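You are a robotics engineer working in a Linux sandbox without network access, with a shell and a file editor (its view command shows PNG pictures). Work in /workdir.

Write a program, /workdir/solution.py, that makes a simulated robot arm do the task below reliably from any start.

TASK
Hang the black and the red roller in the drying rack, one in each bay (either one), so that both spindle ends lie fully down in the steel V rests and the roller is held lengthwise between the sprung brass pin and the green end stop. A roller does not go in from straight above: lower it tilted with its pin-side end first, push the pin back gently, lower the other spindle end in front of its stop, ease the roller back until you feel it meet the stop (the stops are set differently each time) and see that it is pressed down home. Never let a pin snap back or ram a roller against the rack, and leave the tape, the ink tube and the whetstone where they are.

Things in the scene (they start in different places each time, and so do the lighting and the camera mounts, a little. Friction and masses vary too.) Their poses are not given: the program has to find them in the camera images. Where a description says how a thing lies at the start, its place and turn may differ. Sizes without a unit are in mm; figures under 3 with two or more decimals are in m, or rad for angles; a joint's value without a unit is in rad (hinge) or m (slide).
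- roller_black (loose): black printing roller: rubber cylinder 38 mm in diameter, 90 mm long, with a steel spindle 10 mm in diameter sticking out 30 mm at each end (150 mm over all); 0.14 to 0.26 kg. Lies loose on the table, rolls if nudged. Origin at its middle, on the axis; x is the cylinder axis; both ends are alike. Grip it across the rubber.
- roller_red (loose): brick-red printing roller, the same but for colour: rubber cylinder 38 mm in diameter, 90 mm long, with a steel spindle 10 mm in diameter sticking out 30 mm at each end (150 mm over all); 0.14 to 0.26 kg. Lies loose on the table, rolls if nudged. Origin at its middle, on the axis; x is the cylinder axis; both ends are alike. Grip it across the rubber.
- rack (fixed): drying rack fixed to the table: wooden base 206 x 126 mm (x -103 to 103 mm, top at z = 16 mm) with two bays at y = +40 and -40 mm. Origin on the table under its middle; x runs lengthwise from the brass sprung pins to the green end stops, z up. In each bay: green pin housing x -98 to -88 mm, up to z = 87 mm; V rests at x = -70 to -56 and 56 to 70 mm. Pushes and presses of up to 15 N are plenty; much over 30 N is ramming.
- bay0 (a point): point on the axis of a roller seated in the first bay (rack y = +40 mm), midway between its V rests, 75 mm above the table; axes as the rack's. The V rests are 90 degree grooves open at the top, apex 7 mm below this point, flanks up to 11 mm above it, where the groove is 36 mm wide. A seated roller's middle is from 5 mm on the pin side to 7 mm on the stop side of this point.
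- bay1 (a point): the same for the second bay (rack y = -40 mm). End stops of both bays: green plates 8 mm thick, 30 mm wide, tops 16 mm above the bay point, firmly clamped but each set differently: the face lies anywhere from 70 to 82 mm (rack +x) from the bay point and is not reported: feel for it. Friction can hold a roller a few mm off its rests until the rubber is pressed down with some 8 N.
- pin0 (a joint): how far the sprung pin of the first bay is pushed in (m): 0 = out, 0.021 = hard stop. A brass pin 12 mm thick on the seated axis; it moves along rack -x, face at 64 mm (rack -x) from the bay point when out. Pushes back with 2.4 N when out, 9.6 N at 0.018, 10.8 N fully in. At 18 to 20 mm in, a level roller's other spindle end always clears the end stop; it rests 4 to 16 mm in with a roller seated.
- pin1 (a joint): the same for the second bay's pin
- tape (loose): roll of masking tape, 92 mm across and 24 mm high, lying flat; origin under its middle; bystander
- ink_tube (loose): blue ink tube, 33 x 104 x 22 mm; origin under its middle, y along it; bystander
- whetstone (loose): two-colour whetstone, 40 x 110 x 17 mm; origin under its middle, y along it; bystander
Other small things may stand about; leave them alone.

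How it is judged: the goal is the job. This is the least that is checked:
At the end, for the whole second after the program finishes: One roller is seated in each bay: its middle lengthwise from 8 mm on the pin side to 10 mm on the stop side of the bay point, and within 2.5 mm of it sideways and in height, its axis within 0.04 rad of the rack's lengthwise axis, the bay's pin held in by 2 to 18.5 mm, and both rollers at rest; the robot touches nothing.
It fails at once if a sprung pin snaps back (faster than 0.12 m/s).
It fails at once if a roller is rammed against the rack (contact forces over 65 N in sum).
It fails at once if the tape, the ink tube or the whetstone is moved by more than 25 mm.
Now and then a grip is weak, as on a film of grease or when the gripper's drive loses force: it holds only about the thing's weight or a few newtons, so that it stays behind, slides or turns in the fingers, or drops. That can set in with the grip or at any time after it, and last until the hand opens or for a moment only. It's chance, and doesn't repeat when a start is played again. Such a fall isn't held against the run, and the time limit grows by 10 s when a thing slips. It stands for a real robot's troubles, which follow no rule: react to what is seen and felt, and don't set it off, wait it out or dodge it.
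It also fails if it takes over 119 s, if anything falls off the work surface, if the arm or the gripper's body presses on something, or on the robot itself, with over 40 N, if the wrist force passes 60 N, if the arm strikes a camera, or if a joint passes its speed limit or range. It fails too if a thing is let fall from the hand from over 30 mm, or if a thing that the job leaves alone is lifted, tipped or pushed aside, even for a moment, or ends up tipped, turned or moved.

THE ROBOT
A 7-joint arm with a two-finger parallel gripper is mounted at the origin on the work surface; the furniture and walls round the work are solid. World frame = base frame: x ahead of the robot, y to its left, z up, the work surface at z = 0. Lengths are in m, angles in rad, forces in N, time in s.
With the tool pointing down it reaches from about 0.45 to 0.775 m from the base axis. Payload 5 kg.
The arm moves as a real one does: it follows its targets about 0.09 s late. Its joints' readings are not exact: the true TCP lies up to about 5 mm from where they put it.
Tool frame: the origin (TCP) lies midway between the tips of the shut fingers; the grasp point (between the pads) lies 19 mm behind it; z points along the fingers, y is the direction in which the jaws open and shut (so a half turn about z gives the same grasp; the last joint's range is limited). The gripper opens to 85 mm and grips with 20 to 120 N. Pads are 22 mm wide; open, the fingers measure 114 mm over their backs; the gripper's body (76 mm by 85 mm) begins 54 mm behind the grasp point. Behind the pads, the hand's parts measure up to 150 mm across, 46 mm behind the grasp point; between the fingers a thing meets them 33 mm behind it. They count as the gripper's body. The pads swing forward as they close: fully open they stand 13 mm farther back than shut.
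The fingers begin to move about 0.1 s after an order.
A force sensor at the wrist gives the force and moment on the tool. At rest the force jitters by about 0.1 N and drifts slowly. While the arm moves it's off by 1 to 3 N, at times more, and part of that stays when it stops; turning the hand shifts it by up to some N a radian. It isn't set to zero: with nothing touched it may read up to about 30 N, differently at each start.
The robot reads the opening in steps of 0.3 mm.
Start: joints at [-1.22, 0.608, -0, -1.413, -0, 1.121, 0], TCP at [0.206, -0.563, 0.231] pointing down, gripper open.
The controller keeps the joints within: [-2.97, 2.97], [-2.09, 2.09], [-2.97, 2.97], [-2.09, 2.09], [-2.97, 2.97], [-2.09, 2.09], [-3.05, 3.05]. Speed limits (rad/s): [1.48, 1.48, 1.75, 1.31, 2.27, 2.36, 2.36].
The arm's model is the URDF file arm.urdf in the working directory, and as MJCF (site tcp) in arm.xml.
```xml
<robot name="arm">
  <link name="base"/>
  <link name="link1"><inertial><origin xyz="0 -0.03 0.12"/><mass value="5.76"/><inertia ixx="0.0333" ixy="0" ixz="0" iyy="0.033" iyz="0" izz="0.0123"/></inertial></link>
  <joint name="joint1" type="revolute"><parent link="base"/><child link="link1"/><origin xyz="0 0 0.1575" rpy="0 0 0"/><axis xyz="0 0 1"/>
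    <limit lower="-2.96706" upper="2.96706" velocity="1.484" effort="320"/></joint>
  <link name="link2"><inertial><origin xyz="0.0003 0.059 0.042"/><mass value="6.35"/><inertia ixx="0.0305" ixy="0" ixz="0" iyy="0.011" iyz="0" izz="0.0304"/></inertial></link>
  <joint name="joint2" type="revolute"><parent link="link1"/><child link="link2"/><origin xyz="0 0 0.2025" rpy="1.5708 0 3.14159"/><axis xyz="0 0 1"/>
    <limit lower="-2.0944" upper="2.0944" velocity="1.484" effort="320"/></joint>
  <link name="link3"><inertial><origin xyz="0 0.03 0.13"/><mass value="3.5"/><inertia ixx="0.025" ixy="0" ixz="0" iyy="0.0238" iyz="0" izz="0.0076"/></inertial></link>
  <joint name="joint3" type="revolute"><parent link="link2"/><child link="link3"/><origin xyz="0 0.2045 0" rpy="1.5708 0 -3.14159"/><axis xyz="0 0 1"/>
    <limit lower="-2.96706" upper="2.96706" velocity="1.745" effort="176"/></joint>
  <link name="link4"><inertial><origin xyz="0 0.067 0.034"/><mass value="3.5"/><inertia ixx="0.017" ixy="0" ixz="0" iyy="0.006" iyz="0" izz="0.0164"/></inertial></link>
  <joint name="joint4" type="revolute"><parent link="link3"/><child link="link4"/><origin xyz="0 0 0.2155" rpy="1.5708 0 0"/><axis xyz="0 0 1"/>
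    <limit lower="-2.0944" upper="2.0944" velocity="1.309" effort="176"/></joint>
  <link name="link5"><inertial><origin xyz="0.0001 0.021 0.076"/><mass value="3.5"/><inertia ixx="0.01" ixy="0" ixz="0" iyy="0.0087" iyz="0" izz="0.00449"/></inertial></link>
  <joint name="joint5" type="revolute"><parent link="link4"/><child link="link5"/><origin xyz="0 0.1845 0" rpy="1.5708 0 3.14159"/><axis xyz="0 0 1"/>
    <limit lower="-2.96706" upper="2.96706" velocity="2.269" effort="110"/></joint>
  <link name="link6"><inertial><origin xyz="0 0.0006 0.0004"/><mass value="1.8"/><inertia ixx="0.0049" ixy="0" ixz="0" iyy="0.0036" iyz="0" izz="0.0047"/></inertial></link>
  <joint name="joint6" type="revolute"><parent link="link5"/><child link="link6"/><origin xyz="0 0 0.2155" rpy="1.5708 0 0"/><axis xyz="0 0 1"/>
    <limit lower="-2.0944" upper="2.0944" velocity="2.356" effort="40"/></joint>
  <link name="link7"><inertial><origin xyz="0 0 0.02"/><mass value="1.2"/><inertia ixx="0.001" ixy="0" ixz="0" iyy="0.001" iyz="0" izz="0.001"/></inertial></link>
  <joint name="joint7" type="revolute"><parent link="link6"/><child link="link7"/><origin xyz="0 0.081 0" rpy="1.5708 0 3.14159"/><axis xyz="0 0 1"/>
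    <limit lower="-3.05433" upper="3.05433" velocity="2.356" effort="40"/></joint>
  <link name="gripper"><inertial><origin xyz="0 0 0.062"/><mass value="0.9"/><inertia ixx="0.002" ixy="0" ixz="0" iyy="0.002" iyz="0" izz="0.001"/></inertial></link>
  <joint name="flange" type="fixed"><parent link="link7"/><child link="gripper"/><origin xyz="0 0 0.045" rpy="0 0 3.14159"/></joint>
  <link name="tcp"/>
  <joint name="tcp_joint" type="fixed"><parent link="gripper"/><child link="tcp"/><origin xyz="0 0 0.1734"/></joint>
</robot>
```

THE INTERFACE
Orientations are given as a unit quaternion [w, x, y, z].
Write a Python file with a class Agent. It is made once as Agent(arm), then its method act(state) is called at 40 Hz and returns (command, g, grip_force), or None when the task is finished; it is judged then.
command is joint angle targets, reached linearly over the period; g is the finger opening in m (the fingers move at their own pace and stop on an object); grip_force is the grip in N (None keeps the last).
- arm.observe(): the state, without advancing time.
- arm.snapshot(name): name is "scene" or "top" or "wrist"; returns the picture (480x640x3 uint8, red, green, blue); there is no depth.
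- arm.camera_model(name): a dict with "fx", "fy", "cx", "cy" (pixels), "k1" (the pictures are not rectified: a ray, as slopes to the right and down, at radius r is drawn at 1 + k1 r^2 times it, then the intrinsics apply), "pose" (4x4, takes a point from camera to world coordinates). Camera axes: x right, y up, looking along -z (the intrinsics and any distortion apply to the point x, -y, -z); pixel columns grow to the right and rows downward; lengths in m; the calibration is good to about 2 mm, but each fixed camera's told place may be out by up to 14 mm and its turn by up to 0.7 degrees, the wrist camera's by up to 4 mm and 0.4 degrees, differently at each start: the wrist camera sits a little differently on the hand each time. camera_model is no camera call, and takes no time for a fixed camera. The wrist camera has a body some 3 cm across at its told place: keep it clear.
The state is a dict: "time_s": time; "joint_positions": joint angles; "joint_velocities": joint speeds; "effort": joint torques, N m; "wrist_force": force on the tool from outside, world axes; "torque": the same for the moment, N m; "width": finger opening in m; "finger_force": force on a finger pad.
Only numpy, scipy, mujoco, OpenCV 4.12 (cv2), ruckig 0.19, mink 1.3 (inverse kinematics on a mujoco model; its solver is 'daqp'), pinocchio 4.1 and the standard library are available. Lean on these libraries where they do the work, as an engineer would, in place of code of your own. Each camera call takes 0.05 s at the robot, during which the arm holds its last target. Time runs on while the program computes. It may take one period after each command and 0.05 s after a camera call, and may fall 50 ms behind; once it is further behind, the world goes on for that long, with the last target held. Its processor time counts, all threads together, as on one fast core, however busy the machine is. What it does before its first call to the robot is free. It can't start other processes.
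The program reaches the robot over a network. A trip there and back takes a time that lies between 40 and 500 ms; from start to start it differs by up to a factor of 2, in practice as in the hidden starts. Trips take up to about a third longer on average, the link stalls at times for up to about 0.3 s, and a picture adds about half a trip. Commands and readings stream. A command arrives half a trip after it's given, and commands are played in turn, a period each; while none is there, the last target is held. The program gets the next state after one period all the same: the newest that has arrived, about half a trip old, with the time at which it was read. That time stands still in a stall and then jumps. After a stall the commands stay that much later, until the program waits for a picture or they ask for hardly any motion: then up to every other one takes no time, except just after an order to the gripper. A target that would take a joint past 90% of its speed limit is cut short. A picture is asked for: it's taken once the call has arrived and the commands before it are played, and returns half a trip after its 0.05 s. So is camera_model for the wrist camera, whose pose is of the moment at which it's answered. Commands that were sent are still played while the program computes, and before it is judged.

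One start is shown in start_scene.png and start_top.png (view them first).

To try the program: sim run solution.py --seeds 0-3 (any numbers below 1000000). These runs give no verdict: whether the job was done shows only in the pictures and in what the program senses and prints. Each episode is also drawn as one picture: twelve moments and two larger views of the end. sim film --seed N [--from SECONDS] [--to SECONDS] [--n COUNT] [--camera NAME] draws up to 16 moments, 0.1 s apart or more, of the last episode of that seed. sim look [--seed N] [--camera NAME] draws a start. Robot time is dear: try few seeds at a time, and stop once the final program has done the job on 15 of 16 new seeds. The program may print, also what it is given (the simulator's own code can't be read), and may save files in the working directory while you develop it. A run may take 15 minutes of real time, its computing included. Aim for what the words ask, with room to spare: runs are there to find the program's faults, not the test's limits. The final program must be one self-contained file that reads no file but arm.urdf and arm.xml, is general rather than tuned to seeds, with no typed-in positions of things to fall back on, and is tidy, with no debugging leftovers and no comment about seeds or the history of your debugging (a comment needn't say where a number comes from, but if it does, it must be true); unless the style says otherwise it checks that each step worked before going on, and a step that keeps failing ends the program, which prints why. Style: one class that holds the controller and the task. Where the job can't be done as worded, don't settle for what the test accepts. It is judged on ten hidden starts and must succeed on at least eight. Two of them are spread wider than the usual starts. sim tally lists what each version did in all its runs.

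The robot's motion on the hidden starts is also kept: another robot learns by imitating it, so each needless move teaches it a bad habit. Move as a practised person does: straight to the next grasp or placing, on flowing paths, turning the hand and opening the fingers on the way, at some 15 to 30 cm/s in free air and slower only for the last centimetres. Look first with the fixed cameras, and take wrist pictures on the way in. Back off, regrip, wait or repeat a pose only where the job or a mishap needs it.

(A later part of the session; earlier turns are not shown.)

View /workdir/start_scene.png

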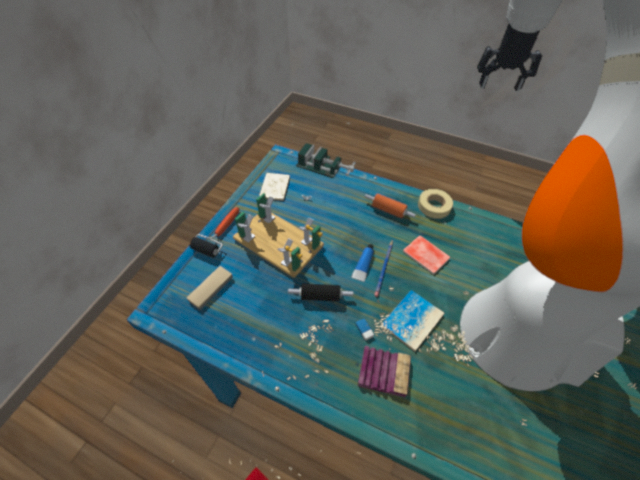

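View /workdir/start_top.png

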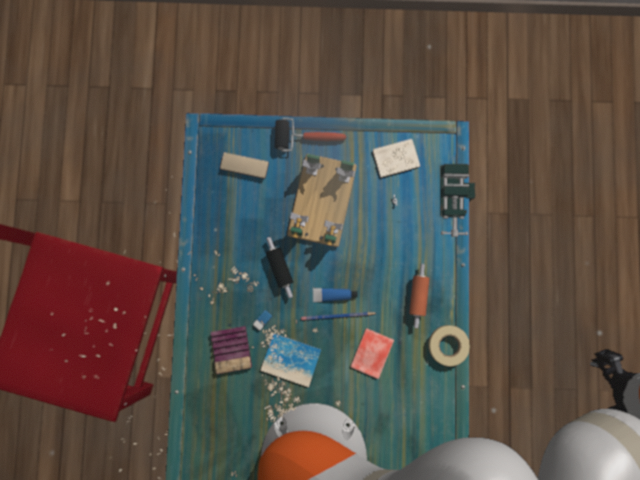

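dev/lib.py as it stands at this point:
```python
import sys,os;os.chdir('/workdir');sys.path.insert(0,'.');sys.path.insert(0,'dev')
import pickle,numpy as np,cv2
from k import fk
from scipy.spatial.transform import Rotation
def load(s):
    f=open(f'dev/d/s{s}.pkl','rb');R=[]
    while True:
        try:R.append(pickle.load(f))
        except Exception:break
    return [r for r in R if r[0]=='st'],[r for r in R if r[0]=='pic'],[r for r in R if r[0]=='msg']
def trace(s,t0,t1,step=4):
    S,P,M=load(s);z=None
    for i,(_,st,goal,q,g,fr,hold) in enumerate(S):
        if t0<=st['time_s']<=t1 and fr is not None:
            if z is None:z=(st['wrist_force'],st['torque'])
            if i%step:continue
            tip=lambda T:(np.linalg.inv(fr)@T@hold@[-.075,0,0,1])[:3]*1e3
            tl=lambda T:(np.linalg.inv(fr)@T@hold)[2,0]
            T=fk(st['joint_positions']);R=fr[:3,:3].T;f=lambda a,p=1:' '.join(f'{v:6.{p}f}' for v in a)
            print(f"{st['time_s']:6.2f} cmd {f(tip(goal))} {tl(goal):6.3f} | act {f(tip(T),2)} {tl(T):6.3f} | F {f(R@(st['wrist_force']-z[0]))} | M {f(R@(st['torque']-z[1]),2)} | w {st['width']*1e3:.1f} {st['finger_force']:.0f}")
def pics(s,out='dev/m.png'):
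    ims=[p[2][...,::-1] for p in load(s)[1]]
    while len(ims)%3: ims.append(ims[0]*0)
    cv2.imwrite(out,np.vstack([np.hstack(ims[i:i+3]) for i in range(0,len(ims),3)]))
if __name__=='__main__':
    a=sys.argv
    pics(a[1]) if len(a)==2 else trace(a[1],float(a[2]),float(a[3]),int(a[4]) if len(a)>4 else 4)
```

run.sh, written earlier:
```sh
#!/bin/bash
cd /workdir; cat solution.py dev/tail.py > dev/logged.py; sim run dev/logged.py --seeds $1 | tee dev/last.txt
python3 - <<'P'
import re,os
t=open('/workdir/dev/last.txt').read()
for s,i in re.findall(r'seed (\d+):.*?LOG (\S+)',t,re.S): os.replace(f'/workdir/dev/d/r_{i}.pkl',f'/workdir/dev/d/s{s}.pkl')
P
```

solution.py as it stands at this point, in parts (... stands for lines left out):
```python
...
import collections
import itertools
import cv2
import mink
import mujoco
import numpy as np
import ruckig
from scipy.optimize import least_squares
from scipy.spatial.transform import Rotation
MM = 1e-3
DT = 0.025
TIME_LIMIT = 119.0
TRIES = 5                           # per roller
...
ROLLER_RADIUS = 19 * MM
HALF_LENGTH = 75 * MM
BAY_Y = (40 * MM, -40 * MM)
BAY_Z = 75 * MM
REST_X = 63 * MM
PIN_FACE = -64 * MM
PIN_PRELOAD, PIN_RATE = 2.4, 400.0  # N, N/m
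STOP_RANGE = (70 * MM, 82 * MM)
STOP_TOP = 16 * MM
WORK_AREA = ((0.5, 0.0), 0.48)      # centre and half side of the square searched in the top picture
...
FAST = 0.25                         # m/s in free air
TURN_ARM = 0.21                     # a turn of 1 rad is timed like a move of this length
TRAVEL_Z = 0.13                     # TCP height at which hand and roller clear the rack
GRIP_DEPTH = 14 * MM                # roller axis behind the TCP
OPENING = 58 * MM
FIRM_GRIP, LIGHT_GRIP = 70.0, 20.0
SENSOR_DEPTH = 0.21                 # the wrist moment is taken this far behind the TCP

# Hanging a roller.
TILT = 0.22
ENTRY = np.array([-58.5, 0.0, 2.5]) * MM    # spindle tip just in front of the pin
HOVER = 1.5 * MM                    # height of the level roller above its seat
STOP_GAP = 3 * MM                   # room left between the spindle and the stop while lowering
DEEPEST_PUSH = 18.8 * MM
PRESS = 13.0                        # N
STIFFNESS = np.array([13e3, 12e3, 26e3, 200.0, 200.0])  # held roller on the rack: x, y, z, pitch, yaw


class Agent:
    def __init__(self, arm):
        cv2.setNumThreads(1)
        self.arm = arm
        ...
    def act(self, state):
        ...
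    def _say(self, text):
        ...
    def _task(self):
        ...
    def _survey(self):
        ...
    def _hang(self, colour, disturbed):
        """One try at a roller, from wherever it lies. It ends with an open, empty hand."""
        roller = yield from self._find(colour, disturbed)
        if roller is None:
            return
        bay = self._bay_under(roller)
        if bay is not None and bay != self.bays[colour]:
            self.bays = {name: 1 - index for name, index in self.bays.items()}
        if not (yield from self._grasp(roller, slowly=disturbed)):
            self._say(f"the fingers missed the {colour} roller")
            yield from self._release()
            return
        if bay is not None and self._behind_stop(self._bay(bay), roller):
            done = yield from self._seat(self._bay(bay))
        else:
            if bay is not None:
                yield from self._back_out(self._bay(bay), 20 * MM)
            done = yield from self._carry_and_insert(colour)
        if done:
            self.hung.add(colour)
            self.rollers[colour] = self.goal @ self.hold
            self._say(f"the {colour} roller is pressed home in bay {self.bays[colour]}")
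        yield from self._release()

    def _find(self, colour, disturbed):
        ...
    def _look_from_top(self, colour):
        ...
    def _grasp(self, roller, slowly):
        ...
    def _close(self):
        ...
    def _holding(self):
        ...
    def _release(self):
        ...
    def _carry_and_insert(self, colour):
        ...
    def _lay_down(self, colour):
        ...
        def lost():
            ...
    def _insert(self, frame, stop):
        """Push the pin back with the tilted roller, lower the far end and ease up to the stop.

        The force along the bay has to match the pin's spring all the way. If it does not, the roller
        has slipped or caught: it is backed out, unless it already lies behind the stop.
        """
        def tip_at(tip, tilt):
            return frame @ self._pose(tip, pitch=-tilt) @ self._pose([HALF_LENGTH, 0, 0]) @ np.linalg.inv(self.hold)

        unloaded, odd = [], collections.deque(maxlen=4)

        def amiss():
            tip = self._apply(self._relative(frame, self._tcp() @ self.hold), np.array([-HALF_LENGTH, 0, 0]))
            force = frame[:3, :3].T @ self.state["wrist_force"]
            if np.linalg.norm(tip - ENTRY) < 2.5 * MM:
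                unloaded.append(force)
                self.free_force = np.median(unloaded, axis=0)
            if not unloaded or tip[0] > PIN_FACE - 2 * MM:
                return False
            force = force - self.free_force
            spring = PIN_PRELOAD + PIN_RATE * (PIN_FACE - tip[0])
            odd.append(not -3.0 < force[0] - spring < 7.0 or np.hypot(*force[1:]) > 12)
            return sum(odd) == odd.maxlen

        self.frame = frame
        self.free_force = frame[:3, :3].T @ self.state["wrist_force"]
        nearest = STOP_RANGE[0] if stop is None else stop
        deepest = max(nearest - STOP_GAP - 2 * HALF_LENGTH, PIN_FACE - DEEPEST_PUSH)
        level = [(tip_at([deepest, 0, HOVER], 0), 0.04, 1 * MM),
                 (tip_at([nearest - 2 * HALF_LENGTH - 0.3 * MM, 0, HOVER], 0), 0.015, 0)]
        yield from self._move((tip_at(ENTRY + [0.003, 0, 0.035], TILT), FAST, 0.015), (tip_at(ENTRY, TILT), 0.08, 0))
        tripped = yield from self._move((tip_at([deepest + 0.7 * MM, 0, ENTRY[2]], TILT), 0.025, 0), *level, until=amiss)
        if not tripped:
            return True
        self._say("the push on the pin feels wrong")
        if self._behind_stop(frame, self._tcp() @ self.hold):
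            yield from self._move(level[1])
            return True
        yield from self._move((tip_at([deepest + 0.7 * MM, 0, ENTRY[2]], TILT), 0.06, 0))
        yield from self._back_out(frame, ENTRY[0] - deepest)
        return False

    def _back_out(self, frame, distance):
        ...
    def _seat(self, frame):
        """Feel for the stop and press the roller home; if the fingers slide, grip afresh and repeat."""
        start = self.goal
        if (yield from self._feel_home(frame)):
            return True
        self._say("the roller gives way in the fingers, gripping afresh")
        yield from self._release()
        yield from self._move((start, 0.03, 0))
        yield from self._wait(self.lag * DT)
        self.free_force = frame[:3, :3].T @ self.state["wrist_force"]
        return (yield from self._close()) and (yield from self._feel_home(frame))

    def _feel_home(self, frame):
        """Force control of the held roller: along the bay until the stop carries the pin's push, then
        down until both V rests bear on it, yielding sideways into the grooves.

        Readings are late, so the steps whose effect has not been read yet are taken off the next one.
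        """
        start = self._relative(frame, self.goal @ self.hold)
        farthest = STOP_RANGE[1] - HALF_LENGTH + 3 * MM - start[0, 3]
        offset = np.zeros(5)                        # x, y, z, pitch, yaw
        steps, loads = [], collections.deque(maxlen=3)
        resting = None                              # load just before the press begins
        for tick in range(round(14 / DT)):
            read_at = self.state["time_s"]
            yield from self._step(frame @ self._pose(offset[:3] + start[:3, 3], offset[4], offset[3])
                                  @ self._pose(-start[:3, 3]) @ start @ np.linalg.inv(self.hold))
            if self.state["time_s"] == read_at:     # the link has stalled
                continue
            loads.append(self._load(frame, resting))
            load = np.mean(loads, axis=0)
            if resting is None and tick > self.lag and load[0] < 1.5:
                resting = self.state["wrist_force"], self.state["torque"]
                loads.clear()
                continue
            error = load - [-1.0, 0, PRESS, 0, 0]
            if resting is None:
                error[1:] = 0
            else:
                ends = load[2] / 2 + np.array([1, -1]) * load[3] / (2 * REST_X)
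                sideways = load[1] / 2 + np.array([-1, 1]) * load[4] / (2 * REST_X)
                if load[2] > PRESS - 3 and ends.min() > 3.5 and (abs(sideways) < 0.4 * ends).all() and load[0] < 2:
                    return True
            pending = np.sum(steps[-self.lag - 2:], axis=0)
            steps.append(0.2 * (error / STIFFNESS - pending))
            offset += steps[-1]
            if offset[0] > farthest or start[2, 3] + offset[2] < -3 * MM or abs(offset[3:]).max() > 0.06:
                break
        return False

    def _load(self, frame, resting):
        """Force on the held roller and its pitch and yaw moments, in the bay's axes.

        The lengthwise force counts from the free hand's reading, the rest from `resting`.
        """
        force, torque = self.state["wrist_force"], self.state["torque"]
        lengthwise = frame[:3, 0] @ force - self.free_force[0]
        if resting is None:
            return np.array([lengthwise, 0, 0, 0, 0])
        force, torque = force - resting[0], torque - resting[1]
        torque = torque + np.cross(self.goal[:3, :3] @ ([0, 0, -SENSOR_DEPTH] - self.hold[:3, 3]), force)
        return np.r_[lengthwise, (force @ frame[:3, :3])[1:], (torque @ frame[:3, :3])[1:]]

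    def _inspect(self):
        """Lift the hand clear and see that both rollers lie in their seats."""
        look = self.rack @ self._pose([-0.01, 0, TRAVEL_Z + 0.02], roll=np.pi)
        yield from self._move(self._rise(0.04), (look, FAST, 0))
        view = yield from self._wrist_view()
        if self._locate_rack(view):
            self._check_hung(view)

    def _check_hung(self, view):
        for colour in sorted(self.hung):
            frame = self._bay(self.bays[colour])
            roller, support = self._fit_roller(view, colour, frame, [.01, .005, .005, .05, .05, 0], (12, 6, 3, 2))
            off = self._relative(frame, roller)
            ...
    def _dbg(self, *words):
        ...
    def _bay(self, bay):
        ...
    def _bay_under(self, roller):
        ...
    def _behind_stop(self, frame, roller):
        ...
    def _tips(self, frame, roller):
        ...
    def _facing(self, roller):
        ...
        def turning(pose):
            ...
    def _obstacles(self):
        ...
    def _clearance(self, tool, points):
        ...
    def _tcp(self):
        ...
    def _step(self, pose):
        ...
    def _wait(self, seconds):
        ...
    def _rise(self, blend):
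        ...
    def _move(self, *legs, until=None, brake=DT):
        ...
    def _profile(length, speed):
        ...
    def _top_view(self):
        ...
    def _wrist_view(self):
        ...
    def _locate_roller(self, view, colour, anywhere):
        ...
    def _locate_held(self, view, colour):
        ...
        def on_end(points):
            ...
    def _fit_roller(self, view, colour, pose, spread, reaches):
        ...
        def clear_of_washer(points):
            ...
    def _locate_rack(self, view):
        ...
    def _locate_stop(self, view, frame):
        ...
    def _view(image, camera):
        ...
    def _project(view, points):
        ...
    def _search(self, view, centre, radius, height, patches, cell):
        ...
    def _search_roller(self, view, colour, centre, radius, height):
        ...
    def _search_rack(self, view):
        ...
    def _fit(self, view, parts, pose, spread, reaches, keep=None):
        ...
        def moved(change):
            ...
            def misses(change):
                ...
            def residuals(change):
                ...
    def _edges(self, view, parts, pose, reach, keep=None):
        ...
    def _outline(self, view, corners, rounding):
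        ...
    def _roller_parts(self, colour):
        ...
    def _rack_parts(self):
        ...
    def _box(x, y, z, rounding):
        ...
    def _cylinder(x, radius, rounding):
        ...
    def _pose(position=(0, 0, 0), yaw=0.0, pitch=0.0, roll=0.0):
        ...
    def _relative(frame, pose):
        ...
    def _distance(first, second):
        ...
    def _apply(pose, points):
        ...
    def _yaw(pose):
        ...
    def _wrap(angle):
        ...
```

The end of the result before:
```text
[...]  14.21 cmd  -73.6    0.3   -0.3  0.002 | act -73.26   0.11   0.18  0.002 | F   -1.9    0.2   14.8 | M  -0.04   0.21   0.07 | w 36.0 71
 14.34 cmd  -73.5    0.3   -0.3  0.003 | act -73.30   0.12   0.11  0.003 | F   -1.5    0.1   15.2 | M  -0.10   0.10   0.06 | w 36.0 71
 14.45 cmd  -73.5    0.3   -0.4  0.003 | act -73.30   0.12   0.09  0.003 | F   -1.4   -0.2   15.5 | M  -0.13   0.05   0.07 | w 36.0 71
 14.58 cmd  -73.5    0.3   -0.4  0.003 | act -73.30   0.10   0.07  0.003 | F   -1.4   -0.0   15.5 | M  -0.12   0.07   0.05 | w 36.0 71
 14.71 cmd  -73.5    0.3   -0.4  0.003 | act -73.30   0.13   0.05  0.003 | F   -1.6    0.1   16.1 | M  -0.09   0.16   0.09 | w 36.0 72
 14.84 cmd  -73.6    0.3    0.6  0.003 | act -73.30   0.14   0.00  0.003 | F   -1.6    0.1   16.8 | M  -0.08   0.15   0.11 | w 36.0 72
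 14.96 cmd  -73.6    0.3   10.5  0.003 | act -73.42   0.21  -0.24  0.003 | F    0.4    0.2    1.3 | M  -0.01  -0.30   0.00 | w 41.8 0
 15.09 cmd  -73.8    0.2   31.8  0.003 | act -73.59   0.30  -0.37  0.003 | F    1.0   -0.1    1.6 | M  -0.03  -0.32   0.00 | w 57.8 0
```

```bash
cd /workdir; python3 - <<'E'
s=open('solution.py').read()
a=s.index("    def _feel_home");b=s.index("    def _inspect")
s=s[:a]+'''    def _feel_home(self, frame):
        """Ease the level roller back until it meets the stop, then press until both rests bear on it.

        While pressing, the roller yields sideways into the grooves and in pitch onto both rests.
        All speeds are scaled to the delay of the readings, which bounds the overshoot of the forces.
        """
        start = self._relative(frame, self.goal @ self.hold)
        offset = np.zeros(5)                        # x, y, z, pitch, yaw
        delay = max(self.lag, 12)

        def tool():
            roller = self._pose(start[:3, 3] + offset[:3], offset[4], offset[3]) @ self._pose(-start[:3, 3]) @ start
            return frame @ roller @ np.linalg.inv(self.hold)

        def on_stop():
            """The share of the pin's push that no longer reaches the hand."""
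            tip, force = self._tip_and_force(frame)
            return self._spring(tip) - force[0]

        recent = collections.deque([0.0], maxlen=3)
        while min(recent) < 4.0:
            if start[0, 3] + offset[0] + HALF_LENGTH > STOP_RANGE[1] + 4 * MM:
                return False
            read_at = self.state["time_s"]
            yield from self._step(tool())
            if self.state["time_s"] > read_at:      # hold still while the link stalls
                recent.append(on_stop())
                offset[0] += min(6.0 + offset[0] * 2e3, 15.0) / STIFFNESS[0] / delay

        force0, torque0 = self.state["wrist_force"], self.state["torque"]
        press = PRESS - self._tip_and_force(frame)[1][2]
        lever = self.goal[:3, :3] @ ([0, 0, -SENSOR_DEPTH] - self.hold[:3, 3])
        recent.clear()
        for _ in range(round(8 / DT)):
            read_at = self.state["time_s"]
            yield from self._step(tool())
            if self.state["time_s"] == read_at:
                continue
            force = self.state["wrist_force"] - force0
            moment = self.state["torque"] - torque0 + np.cross(lever, force)
            recent.append([-on_stop(), *(force @ frame[:3, :3])[1:], *(moment @ frame[:3, :3])[1:]])
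            load = np.mean(recent, axis=0)
            if load[2] > press and abs(load[3]) < 0.6 * REST_X * load[2] and -14 < load[0] < -3:
                return True
            offset += (load - [-6.0, 0, press + 5.0, 0, 0]) / STIFFNESS / (delay * np.array([2.5, 2.5, 1.3, 2.0, 2.5]))
            if start[2, 3] + offset[2] < -3 * MM or abs(offset[3:]).max() > 0.06:
                break
        return False

    def _tip_and_force(self, frame):
        """The held roller's pin-side tip and the contact force on the roller, both in the bay's frame."""
        tip = self._tips(frame, self._tcp() @ self.hold)[0]
        return tip, (self.state["wrist_force"] - self.free_force) @ frame[:3, :3]

    @staticmethod
    def _spring(tip):
        return PIN_PRELOAD + PIN_RATE * (PIN_FACE - tip[0])

'''+s[b:]
a=s.index("        def amiss():");b=s.index("        nearest = ")
s=s[:a]+'''        def amiss():
            tip, force = self._tip_and_force(frame)
            if np.linalg.norm(tip - ENTRY) < 2.5 * MM:
                unloaded.append(self.state["wrist_force"])
                self.free_force = np.median(unloaded, axis=0)
            if unloaded and tip[0] < PIN_FACE - 2 * MM:
                odd.append(not -3.0 < force[0] - self._spring(tip) < 7.0 or np.hypot(*force[1:]) > 12)
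            return sum(odd) == odd.maxlen

        self.frame = frame
        self.free_force = self.state["wrist_force"]
'''+s[b:]
s=s.replace('self.free_force = frame[:3, :3].T @ self.state["wrist_force"]','self.free_force = self.state["wrist_force"]')
s=s.replace("HOVER = 1.5","HOVER = 1.0").replace("PRESS = 13.0 ","PRESS = 14.0 ").replace("[13e3, 12e3, 26e3,","[15e3, 12e3, 22e3,")
s=s.replace("- 0.3 * MM, 0, HOVER], 0), 0.015","- 0.5 * MM, 0, HOVER], 0), 0.015")
open('solution.py','w').write(s)
E
cat > dev/sum.py <<'E'
from lib import *
# per seating: durations, contact heights, peak forces
for s in sys.argv[1:]:
    S,P,M=load(s)
    for m in M:
        if 'pressed home' not in m[2]: continue
        I=[i for i,r in enumerate(S) if m[1]-12<r[1]['time_s']<=m[1]+.6 and r[5] is not None]
        e=[i for i in I if S[i][1]['time_s']<=m[1]][-1]; fr,hold=S[e][5],S[e][6]
        I=[i for i in I if np.allclose(S[i][5],fr)]
        T=np.array([np.linalg.inv(fr)@fk(S[i][1]['joint_positions'])@hold for i in I]); tip=(T@[-.075,0,0,1])[:,:3]*1e3
        t=np.array([S[i][1]['time_s'] for i in I]);F=np.array([S[i][1]['wrist_force']@fr[:3,:3] for i in I])
        k=np.linalg.norm(tip-[-58.5,0,2.5],axis=1)<2.5
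        if not k.any(): print(s,'no entry');continue
        F=F-np.median(F[k],0); k0=np.argmax(k); lv=k0+np.argmax(T[k0:,2,0]<.005); ie=I.index(e)
        pin=k0+np.argmax(F[k0:,0]>1.8); pu=(T[:,2,0]>.02)&(tip[:,0]<-66)&(np.arange(len(I))>k0)&(np.arange(len(I))<lv)
        dev=F[pu,0]-(2.4+.4*(-64-tip[pu,0]))
        stop=[float(x[2].split()[1]) for x in M if x[2].startswith('stop') and x[1]<m[1]][-1:]
        print(f"s{s} pin@{tip[pin,0]:.1f} dev {dev.min():.1f}..{dev.max():.1f} insert {t[lv]-t[k0]:.1f}s seat {m[1]-t[lv]:.1f}s end: x-err {tip[ie,0]+150-(stop[0] if stop else 0):.2f} y {T[ie,1,3]*1e3:.2f} z {T[ie,2,3]*1e3:.2f} pitch {T[ie,2,0]:.4f} yaw {T[ie,1,0]:.4f} F {F[ie].round(1)} peak {np.linalg.norm(F[k0:],axis=1).max():.1f}")
E
dev/run.sh 2-5; python3 dev/sum.py 2 3 4 5
```

```text
seed 2: ran (35.03 s, 0.88 s of it while the program computed)
  peaks (forces smoothed over 0.04 s; joint_speed as a share of its limit): {'wrist_N': 25.52, 'joint_speed': 0.47}
  printed:
    LOG 218926326_1865
      3.5 s: roller black [ 0.4565 -0.141   0.0164] 110 [ 0.468 -0.14   0.019]
      8.1 s: rack [556.5762  -4.5672  -3.5709] [-0.006   0.0047 -0.1815] 244 was [561.3303   3.5889   0.    ] -0.1834
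      8.1 s: held [-1.3467 -0.3845 -3.0725] [ 0.0025 -0.0017] 85 17 free [-0.9692 -0.7479 -1.9362] [ 0.0103 -0.0301] 86
      8.1 s: stop 75.5711 27 [(70.0, 0), (75.5, 25), (75.6, 26), (75.6, 27), (82.0, 0)]
     13.8 s: the black roller is pressed home in bay 1
     16.4 s: roller red [0.433  0.2169 0.0167] 89 [0.4325 0.227  0.019 ]
     20.0 s: rack [557.391   -5.8887  -1.7942] [-0.0133  0.0035 -0.1871] 280 was [556.5762  -4.5672  -3.5709] -0.1815
     20.0 s: check black [ 0.6876 -1.4974  0.7071] [-0.006  -0.0087] 100
     20.0 s: held [-0.3024 -0.5557 -1.9547] [-0.0006 -0.0015] 93 18 free [-0.1315 -0.6824 -1.4965] [ 0.0027 -0.0145] 100
     20.0 s: stop 81.2984 27 [(70.0, 0), (74.8, 6), (75.7, 5), (81.3, 27), (81.3, 27)]
     25.0 s: the red roller is pressed home in bay 0
     26.6 s: rack [556.634   -5.3378  -2.3962] [-0.0079  0.0044 -0.1836] 194 was [557.391   -5.8887  -1.7942] -0.1872
     26.6 s: check black [ 0.2332 -1.3601 -0.8788] [ 0.0002 -0.0101] 87
     26.6 s: check red [ 6.1696 -0.3808 -0.7354] [ 0.0072 -0.0364] 69
     26.6 s: the red roller does not look seated
     27.8 s: roller red [0.5425 0.0466 0.0181] 26 [0.5707 0.0333 0.0729]
     27.8 s: anywhere [0.5704 0.0324 0.0735] [ 0.9825 -0.1856 -0.0127] 86
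     28.4 s: roller red [0.5471 0.0448 0.0236] 27 [0.5704 0.0324 0.0735]
     28.4 s: anywhere [0.5705 0.0323 0.0736] [ 0.9824 -0.1867 -0.0093] 86
     31.9 s: the red roller is pressed home in bay 0
     33.6 s: rack [556.7039  -5.3375  -2.4403] [-0.0064  0.0041 -0.1837] 197 was [556.634   -5.3378  -2.3962] -0.1836
     33.6 s: check black [ 0.3133 -1.3369 -0.7321] [-0.0008 -0.017 ] 89
     33.6 s: check red [ 6.063  -0.7903  0.2163] [ 0.0055 -0.0236] 69
     33.6 s: both rollers are seated
seed 3: ran (53.06 s, 0.97 s of it while the program computed)
  peaks (forces smoothed over 0.04 s; joint_speed as a share of its limit): {'wrist_N': 20.82, 'joint_speed': 0.64}
  printed:
    LOG 218926329_1866
      3.5 s: roller black [ 0.4742 -0.1622  0.0184] 103 [ 0.476 -0.172  0.019]
      7.8 s: rack [591.0509   4.5385  -0.7369] [-0.001   0.0081  0.0372] 254 was [590.7509   6.5324   0.    ] 0.0376
      7.8 s: held [-0.4901 -0.2733 -0.5771] [ 0.0063 -0.0046] 80 19 free [-0.3494 -0.4973 -0.025 ] [ 0.0138 -0.0366] 80
      7.8 s: stop 75.5594 26 [(70.0, 0), (75.5, 24), (75.5, 25), (75.6, 26), (82.0, 0)]
     11.3 s: the push on the pin feels wrong
     13.5 s: the black roller did not stay put in the fingers
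     19.1 s: roller black [ 0.474  -0.1595  0.0181] 102 [ 0.4742 -0.1622  0.0187]
     19.1 s: anywhere [ 0.474  -0.1595  0.0186] [0.1874 0.9823 0.    ] 117.3
     19.8 s: roller black [ 0.4741 -0.1592  0.0181] 103 [ 0.474  -0.1595  0.0186]
     19.8 s: anywhere [ 0.4741 -0.1592  0.0186] [0.1873 0.9823 0.    ] 118.45
     25.1 s: rack [591.551    4.2552  -0.6203] [-0.0013  0.0085  0.0323] 260 was [591.0509   4.5385  -0.7369] 0.0372
     25.1 s: held [ 0.8687 -0.0115 -1.2451] [-0.0002 -0.002 ] 66 18 free [ 1.3606 -0.5618  0.3843] [ 0.0102 -0.0385] 71
     25.1 s: stop 75.5423 27 [(70.0, 0), (75.5, 26), (75.5, 26), (75.5, 27), (82.0, 0)]
     34.4 s: the roller gives way in the fingers, gripping afresh
     36.7 s: the black roller is pressed home in bay 1
     39.3 s: roller red [0.4576 0.1589 0.0189] 108 [0.4542 0.1618 0.019 ]
     43.3 s: rack [592.3497   3.7977  -0.2356] [-0.0068  0.0057  0.0312] 293 was [591.551    4.2552  -0.6203] 0.0323
     43.3 s: check black [ 0.5939 -1.1433  0.3707] [-0.0041 -0.0049] 107
     43.3 s: held [ 0.8131 -0.1026 -1.5072] [-0.0003 -0.0035] 92 19 free [ 1.0674 -0.3345 -0.7505] [ 0.0057 -0.028 ] 100
     43.3 s: stop 76.9517 25 [(72.8, 10), (72.9, 10), (77.0, 25), (77.0, 24), (82.0, 0)]
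     50.0 s: the red roller is pressed home in bay 0
     51.6 s: rack [591.6102   3.9941  -0.5106] [-0.0019  0.0071  0.0348] 191 was [592.3497   3.7977  -0.2356] 0.0312
     51.6 s: check black [ 0.4793 -0.7845 -0.2535] [-0.0012 -0.0055] 92
     51.6 s: check red [ 1.9949 -0.0805 -0.2103] [ 0.001 -0.016] 90
     51.6 s: both rollers are seated
seed 4: ran (31.13 s, 0.5 s of it while the program computed)
  peaks (forces smoothed over 0.04 s; joint_speed as a share of its limit): {'wrist_N': 15.42, 'joint_speed': 0.62}
  printed:
    LOG 218926319_1871
      3.0 s: roller black [ 0.4357 -0.3035  0.0129] 102 [ 0.424 -0.292  0.019]
      7.8 s: rack [579.0951 -10.1063  -5.7093] [-0.0012  0.006  -0.1784] 232 was [579.7244 -13.6709   0.    ] -0.1936
      7.8 s: held [-0.3988 -0.0088 -3.1705] [ 0.0049 -0.0015] 62 9 free [-0.3557 -0.2384 -2.674 ] [ 0.0126 -0.0369] 59
      7.8 s: stop 75.9256 26 [(70.0, 0), (75.9, 24), (75.9, 22), (75.9, 26), (82.0, 0)]
     15.5 s: the black roller is pressed home in bay 1
     17.8 s: roller red [0.5224 0.1317 0.0132] 114 [0.5197 0.1285 0.019 ]
     21.4 s: rack [581.379  -11.4133  -5.0356] [-0.0108  0.0047 -0.1825] 267 was [579.0951 -10.1063  -5.7093] -0.1784
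     21.4 s: check black [ 0.9773 -0.4821 -0.1137] [-0.0005 -0.0019] 77
     21.4 s: held [ 0.622   0.219  -3.2185] [ 0.0005 -0.0018] 92 17 free [ 0.8152  0.0672 -2.7248] [ 0.0049 -0.0216] 99
     21.4 s: stop 75.9793 19 [(70.0, 0), (76.0, 19), (76.0, 19), (76.0, 18), (82.5, 10)]
     28.0 s: the red roller is pressed home in bay 0
     29.6 s: rack [580.0634 -11.2324  -5.1927] [-0.0025  0.0065 -0.1825] 183 was [581.379  -11.4133  -5.0356] -0.1825
     29.6 s: check black [ 0.6545 -0.1028 -0.3289] [0.0039 0.0149] 73
     29.6 s: check red [ 0.6785 -0.1029  0.3331] [ 0.0011 -0.0011] 89
     29.6 s: both rollers are seated
seed 5: ran (27.2 s, 0.38 s of it while the program computed)
  peaks (forces smoothed over 0.04 s; joint_speed as a share of its limit): {'wrist_N': 17.5, 'joint_speed': 0.4}
  printed:
    LOG 218926322_1873
      3.3 s: roller red [ 0.4755 -0.2029  0.0144] 108 [ 0.472 -0.196  0.019]
      6.7 s: rack [548.8173  -4.0974  -4.4219] [-0.0031  0.0041 -0.0995] 226 was [548.058   -6.4265   0.    ] -0.1085
      6.7 s: held [ 0.1385 -0.8556 -2.4285] [-0.0062 -0.0008] 79 17 free [ 0.2997 -0.9969 -1.9875] [-0.0021 -0.0177] 85
      6.7 s: stop 72.5483 26 [(72.5, 26), (72.6, 26), (72.6, 24), (79.0, 0), (82.0, 0)]
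     12.6 s: the red roller is pressed home in bay 1
     15.1 s: roller black [0.4274 0.1932 0.0143] 93 [0.4275 0.1851 0.019 ]
     19.0 s: rack [548.8994  -5.9002  -3.3999] [-0.0165  0.0037 -0.1032] 265 was [548.8173  -4.0974  -4.4219] -0.0995
     19.0 s: check red [-2.3482 -1.0519  0.1852] [-0.0013 -0.0039] 89
     19.0 s: held [ 0.1959 -0.9342 -2.3166] [-0.0035 -0.0035] 88 18 free [ 0.4797 -1.1759 -1.502 ] [ 0.0039 -0.0347] 92
     19.0 s: stop 80.6223 27 [(70.0, 0), (74.6, 6), (76.1, 9), (80.6, 27), (80.6, 27)]
     24.1 s: the black roller is pressed home in bay 0
     25.7 s: rack [548.7933  -4.9883  -3.5899] [-0.007   0.004  -0.0995] 180 was [548.8994  -5.9002  -3.3999] -0.1032
     25.7 s: check black [ 5.3706 -0.3605 -0.7822] [ 0.0055 -0.0245] 88
     25.7 s: check red [-2.4813 -0.6946 -0.6648] [ 0.0001 -0.0156] 64
     25.7 s: both rollers are seated
seed 2 drawn, picture: /workdir/pics/film_9_2.png
seed 3 drawn, picture: /workdir/pics/film_9_3.png
seed 4 drawn, picture: /workdir/pics/film_9_4.png
seed 5 drawn, picture: /workdir/pics/film_9_5.png
4 run
s2 pin@-64.0 dev -0.6..1.1 insert 2.4s seat 1.6s end: x-err -0.22 y 0.04 z 0.09 pitch 0.0004 yaw -0.0001 F [-3.3 -0.3 14.6] peak 18.2
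s2 pin@-64.6 dev -1.2..0.4 insert 2.3s seat 1.1s end: x-err -0.88 y 0.18 z 0.61 pitch -0.0009 yaw 0.0002 F [-7.9  1.7 14.7] peak 19.6
s2 pin@-64.7 dev -1.1..0.3 insert 2.3s seat 8.0s end: x-err -0.63 y 0.32 z 1.23 pitch -0.0067 yaw 0.0005 F [-5.4 15.8 15.4] peak 34.3
s3 pin@-64.1 dev -1.0..0.9 insert 2.5s seat 7.5s end: x-err -0.43 y 0.04 z 0.67 pitch -0.0001 yaw 0.0000 F [-5.2  1.2 18. ] peak 23.7
s3 pin@-64.5 dev -0.9..0.7 insert 2.5s seat 2.6s end: x-err -0.30 y 0.13 z -0.35 pitch 0.0011 yaw -0.0007 F [-2.8 -0.3 14.6] peak 17.4
s4 pin@-61.8 dev -1.1..1.2 insert 2.5s seat 3.5s end: x-err 0.88 y 0.09 z -0.42 pitch 0.0008 yaw -0.0005 F [-2.4 -0.6 14.4] peak 17.9
s4 pin@-64.2 dev -1.1..0.7 insert 2.5s seat 2.6s end: x-err -0.97 y 0.09 z -0.43 pitch 0.0012 yaw -0.0004 F [-2.9 -0.9 14.3] peak 16.6
s5 pin@-63.4 dev -1.2..0.8 insert 2.7s seat 1.7s end: x-err -0.09 y 0.02 z 0.33 pitch 0.0006 yaw -0.0005 F [-1.5 -0.9 14.5] peak 17.8
s5 pin@-63.8 dev -0.8..1.4 insert 2.3s seat 1.1s end: x-err -0.58 y 0.14 z 0.66 pitch -0.0006 yaw 0.0001 F [-6.2  1.  14.8] peak 20.0
```

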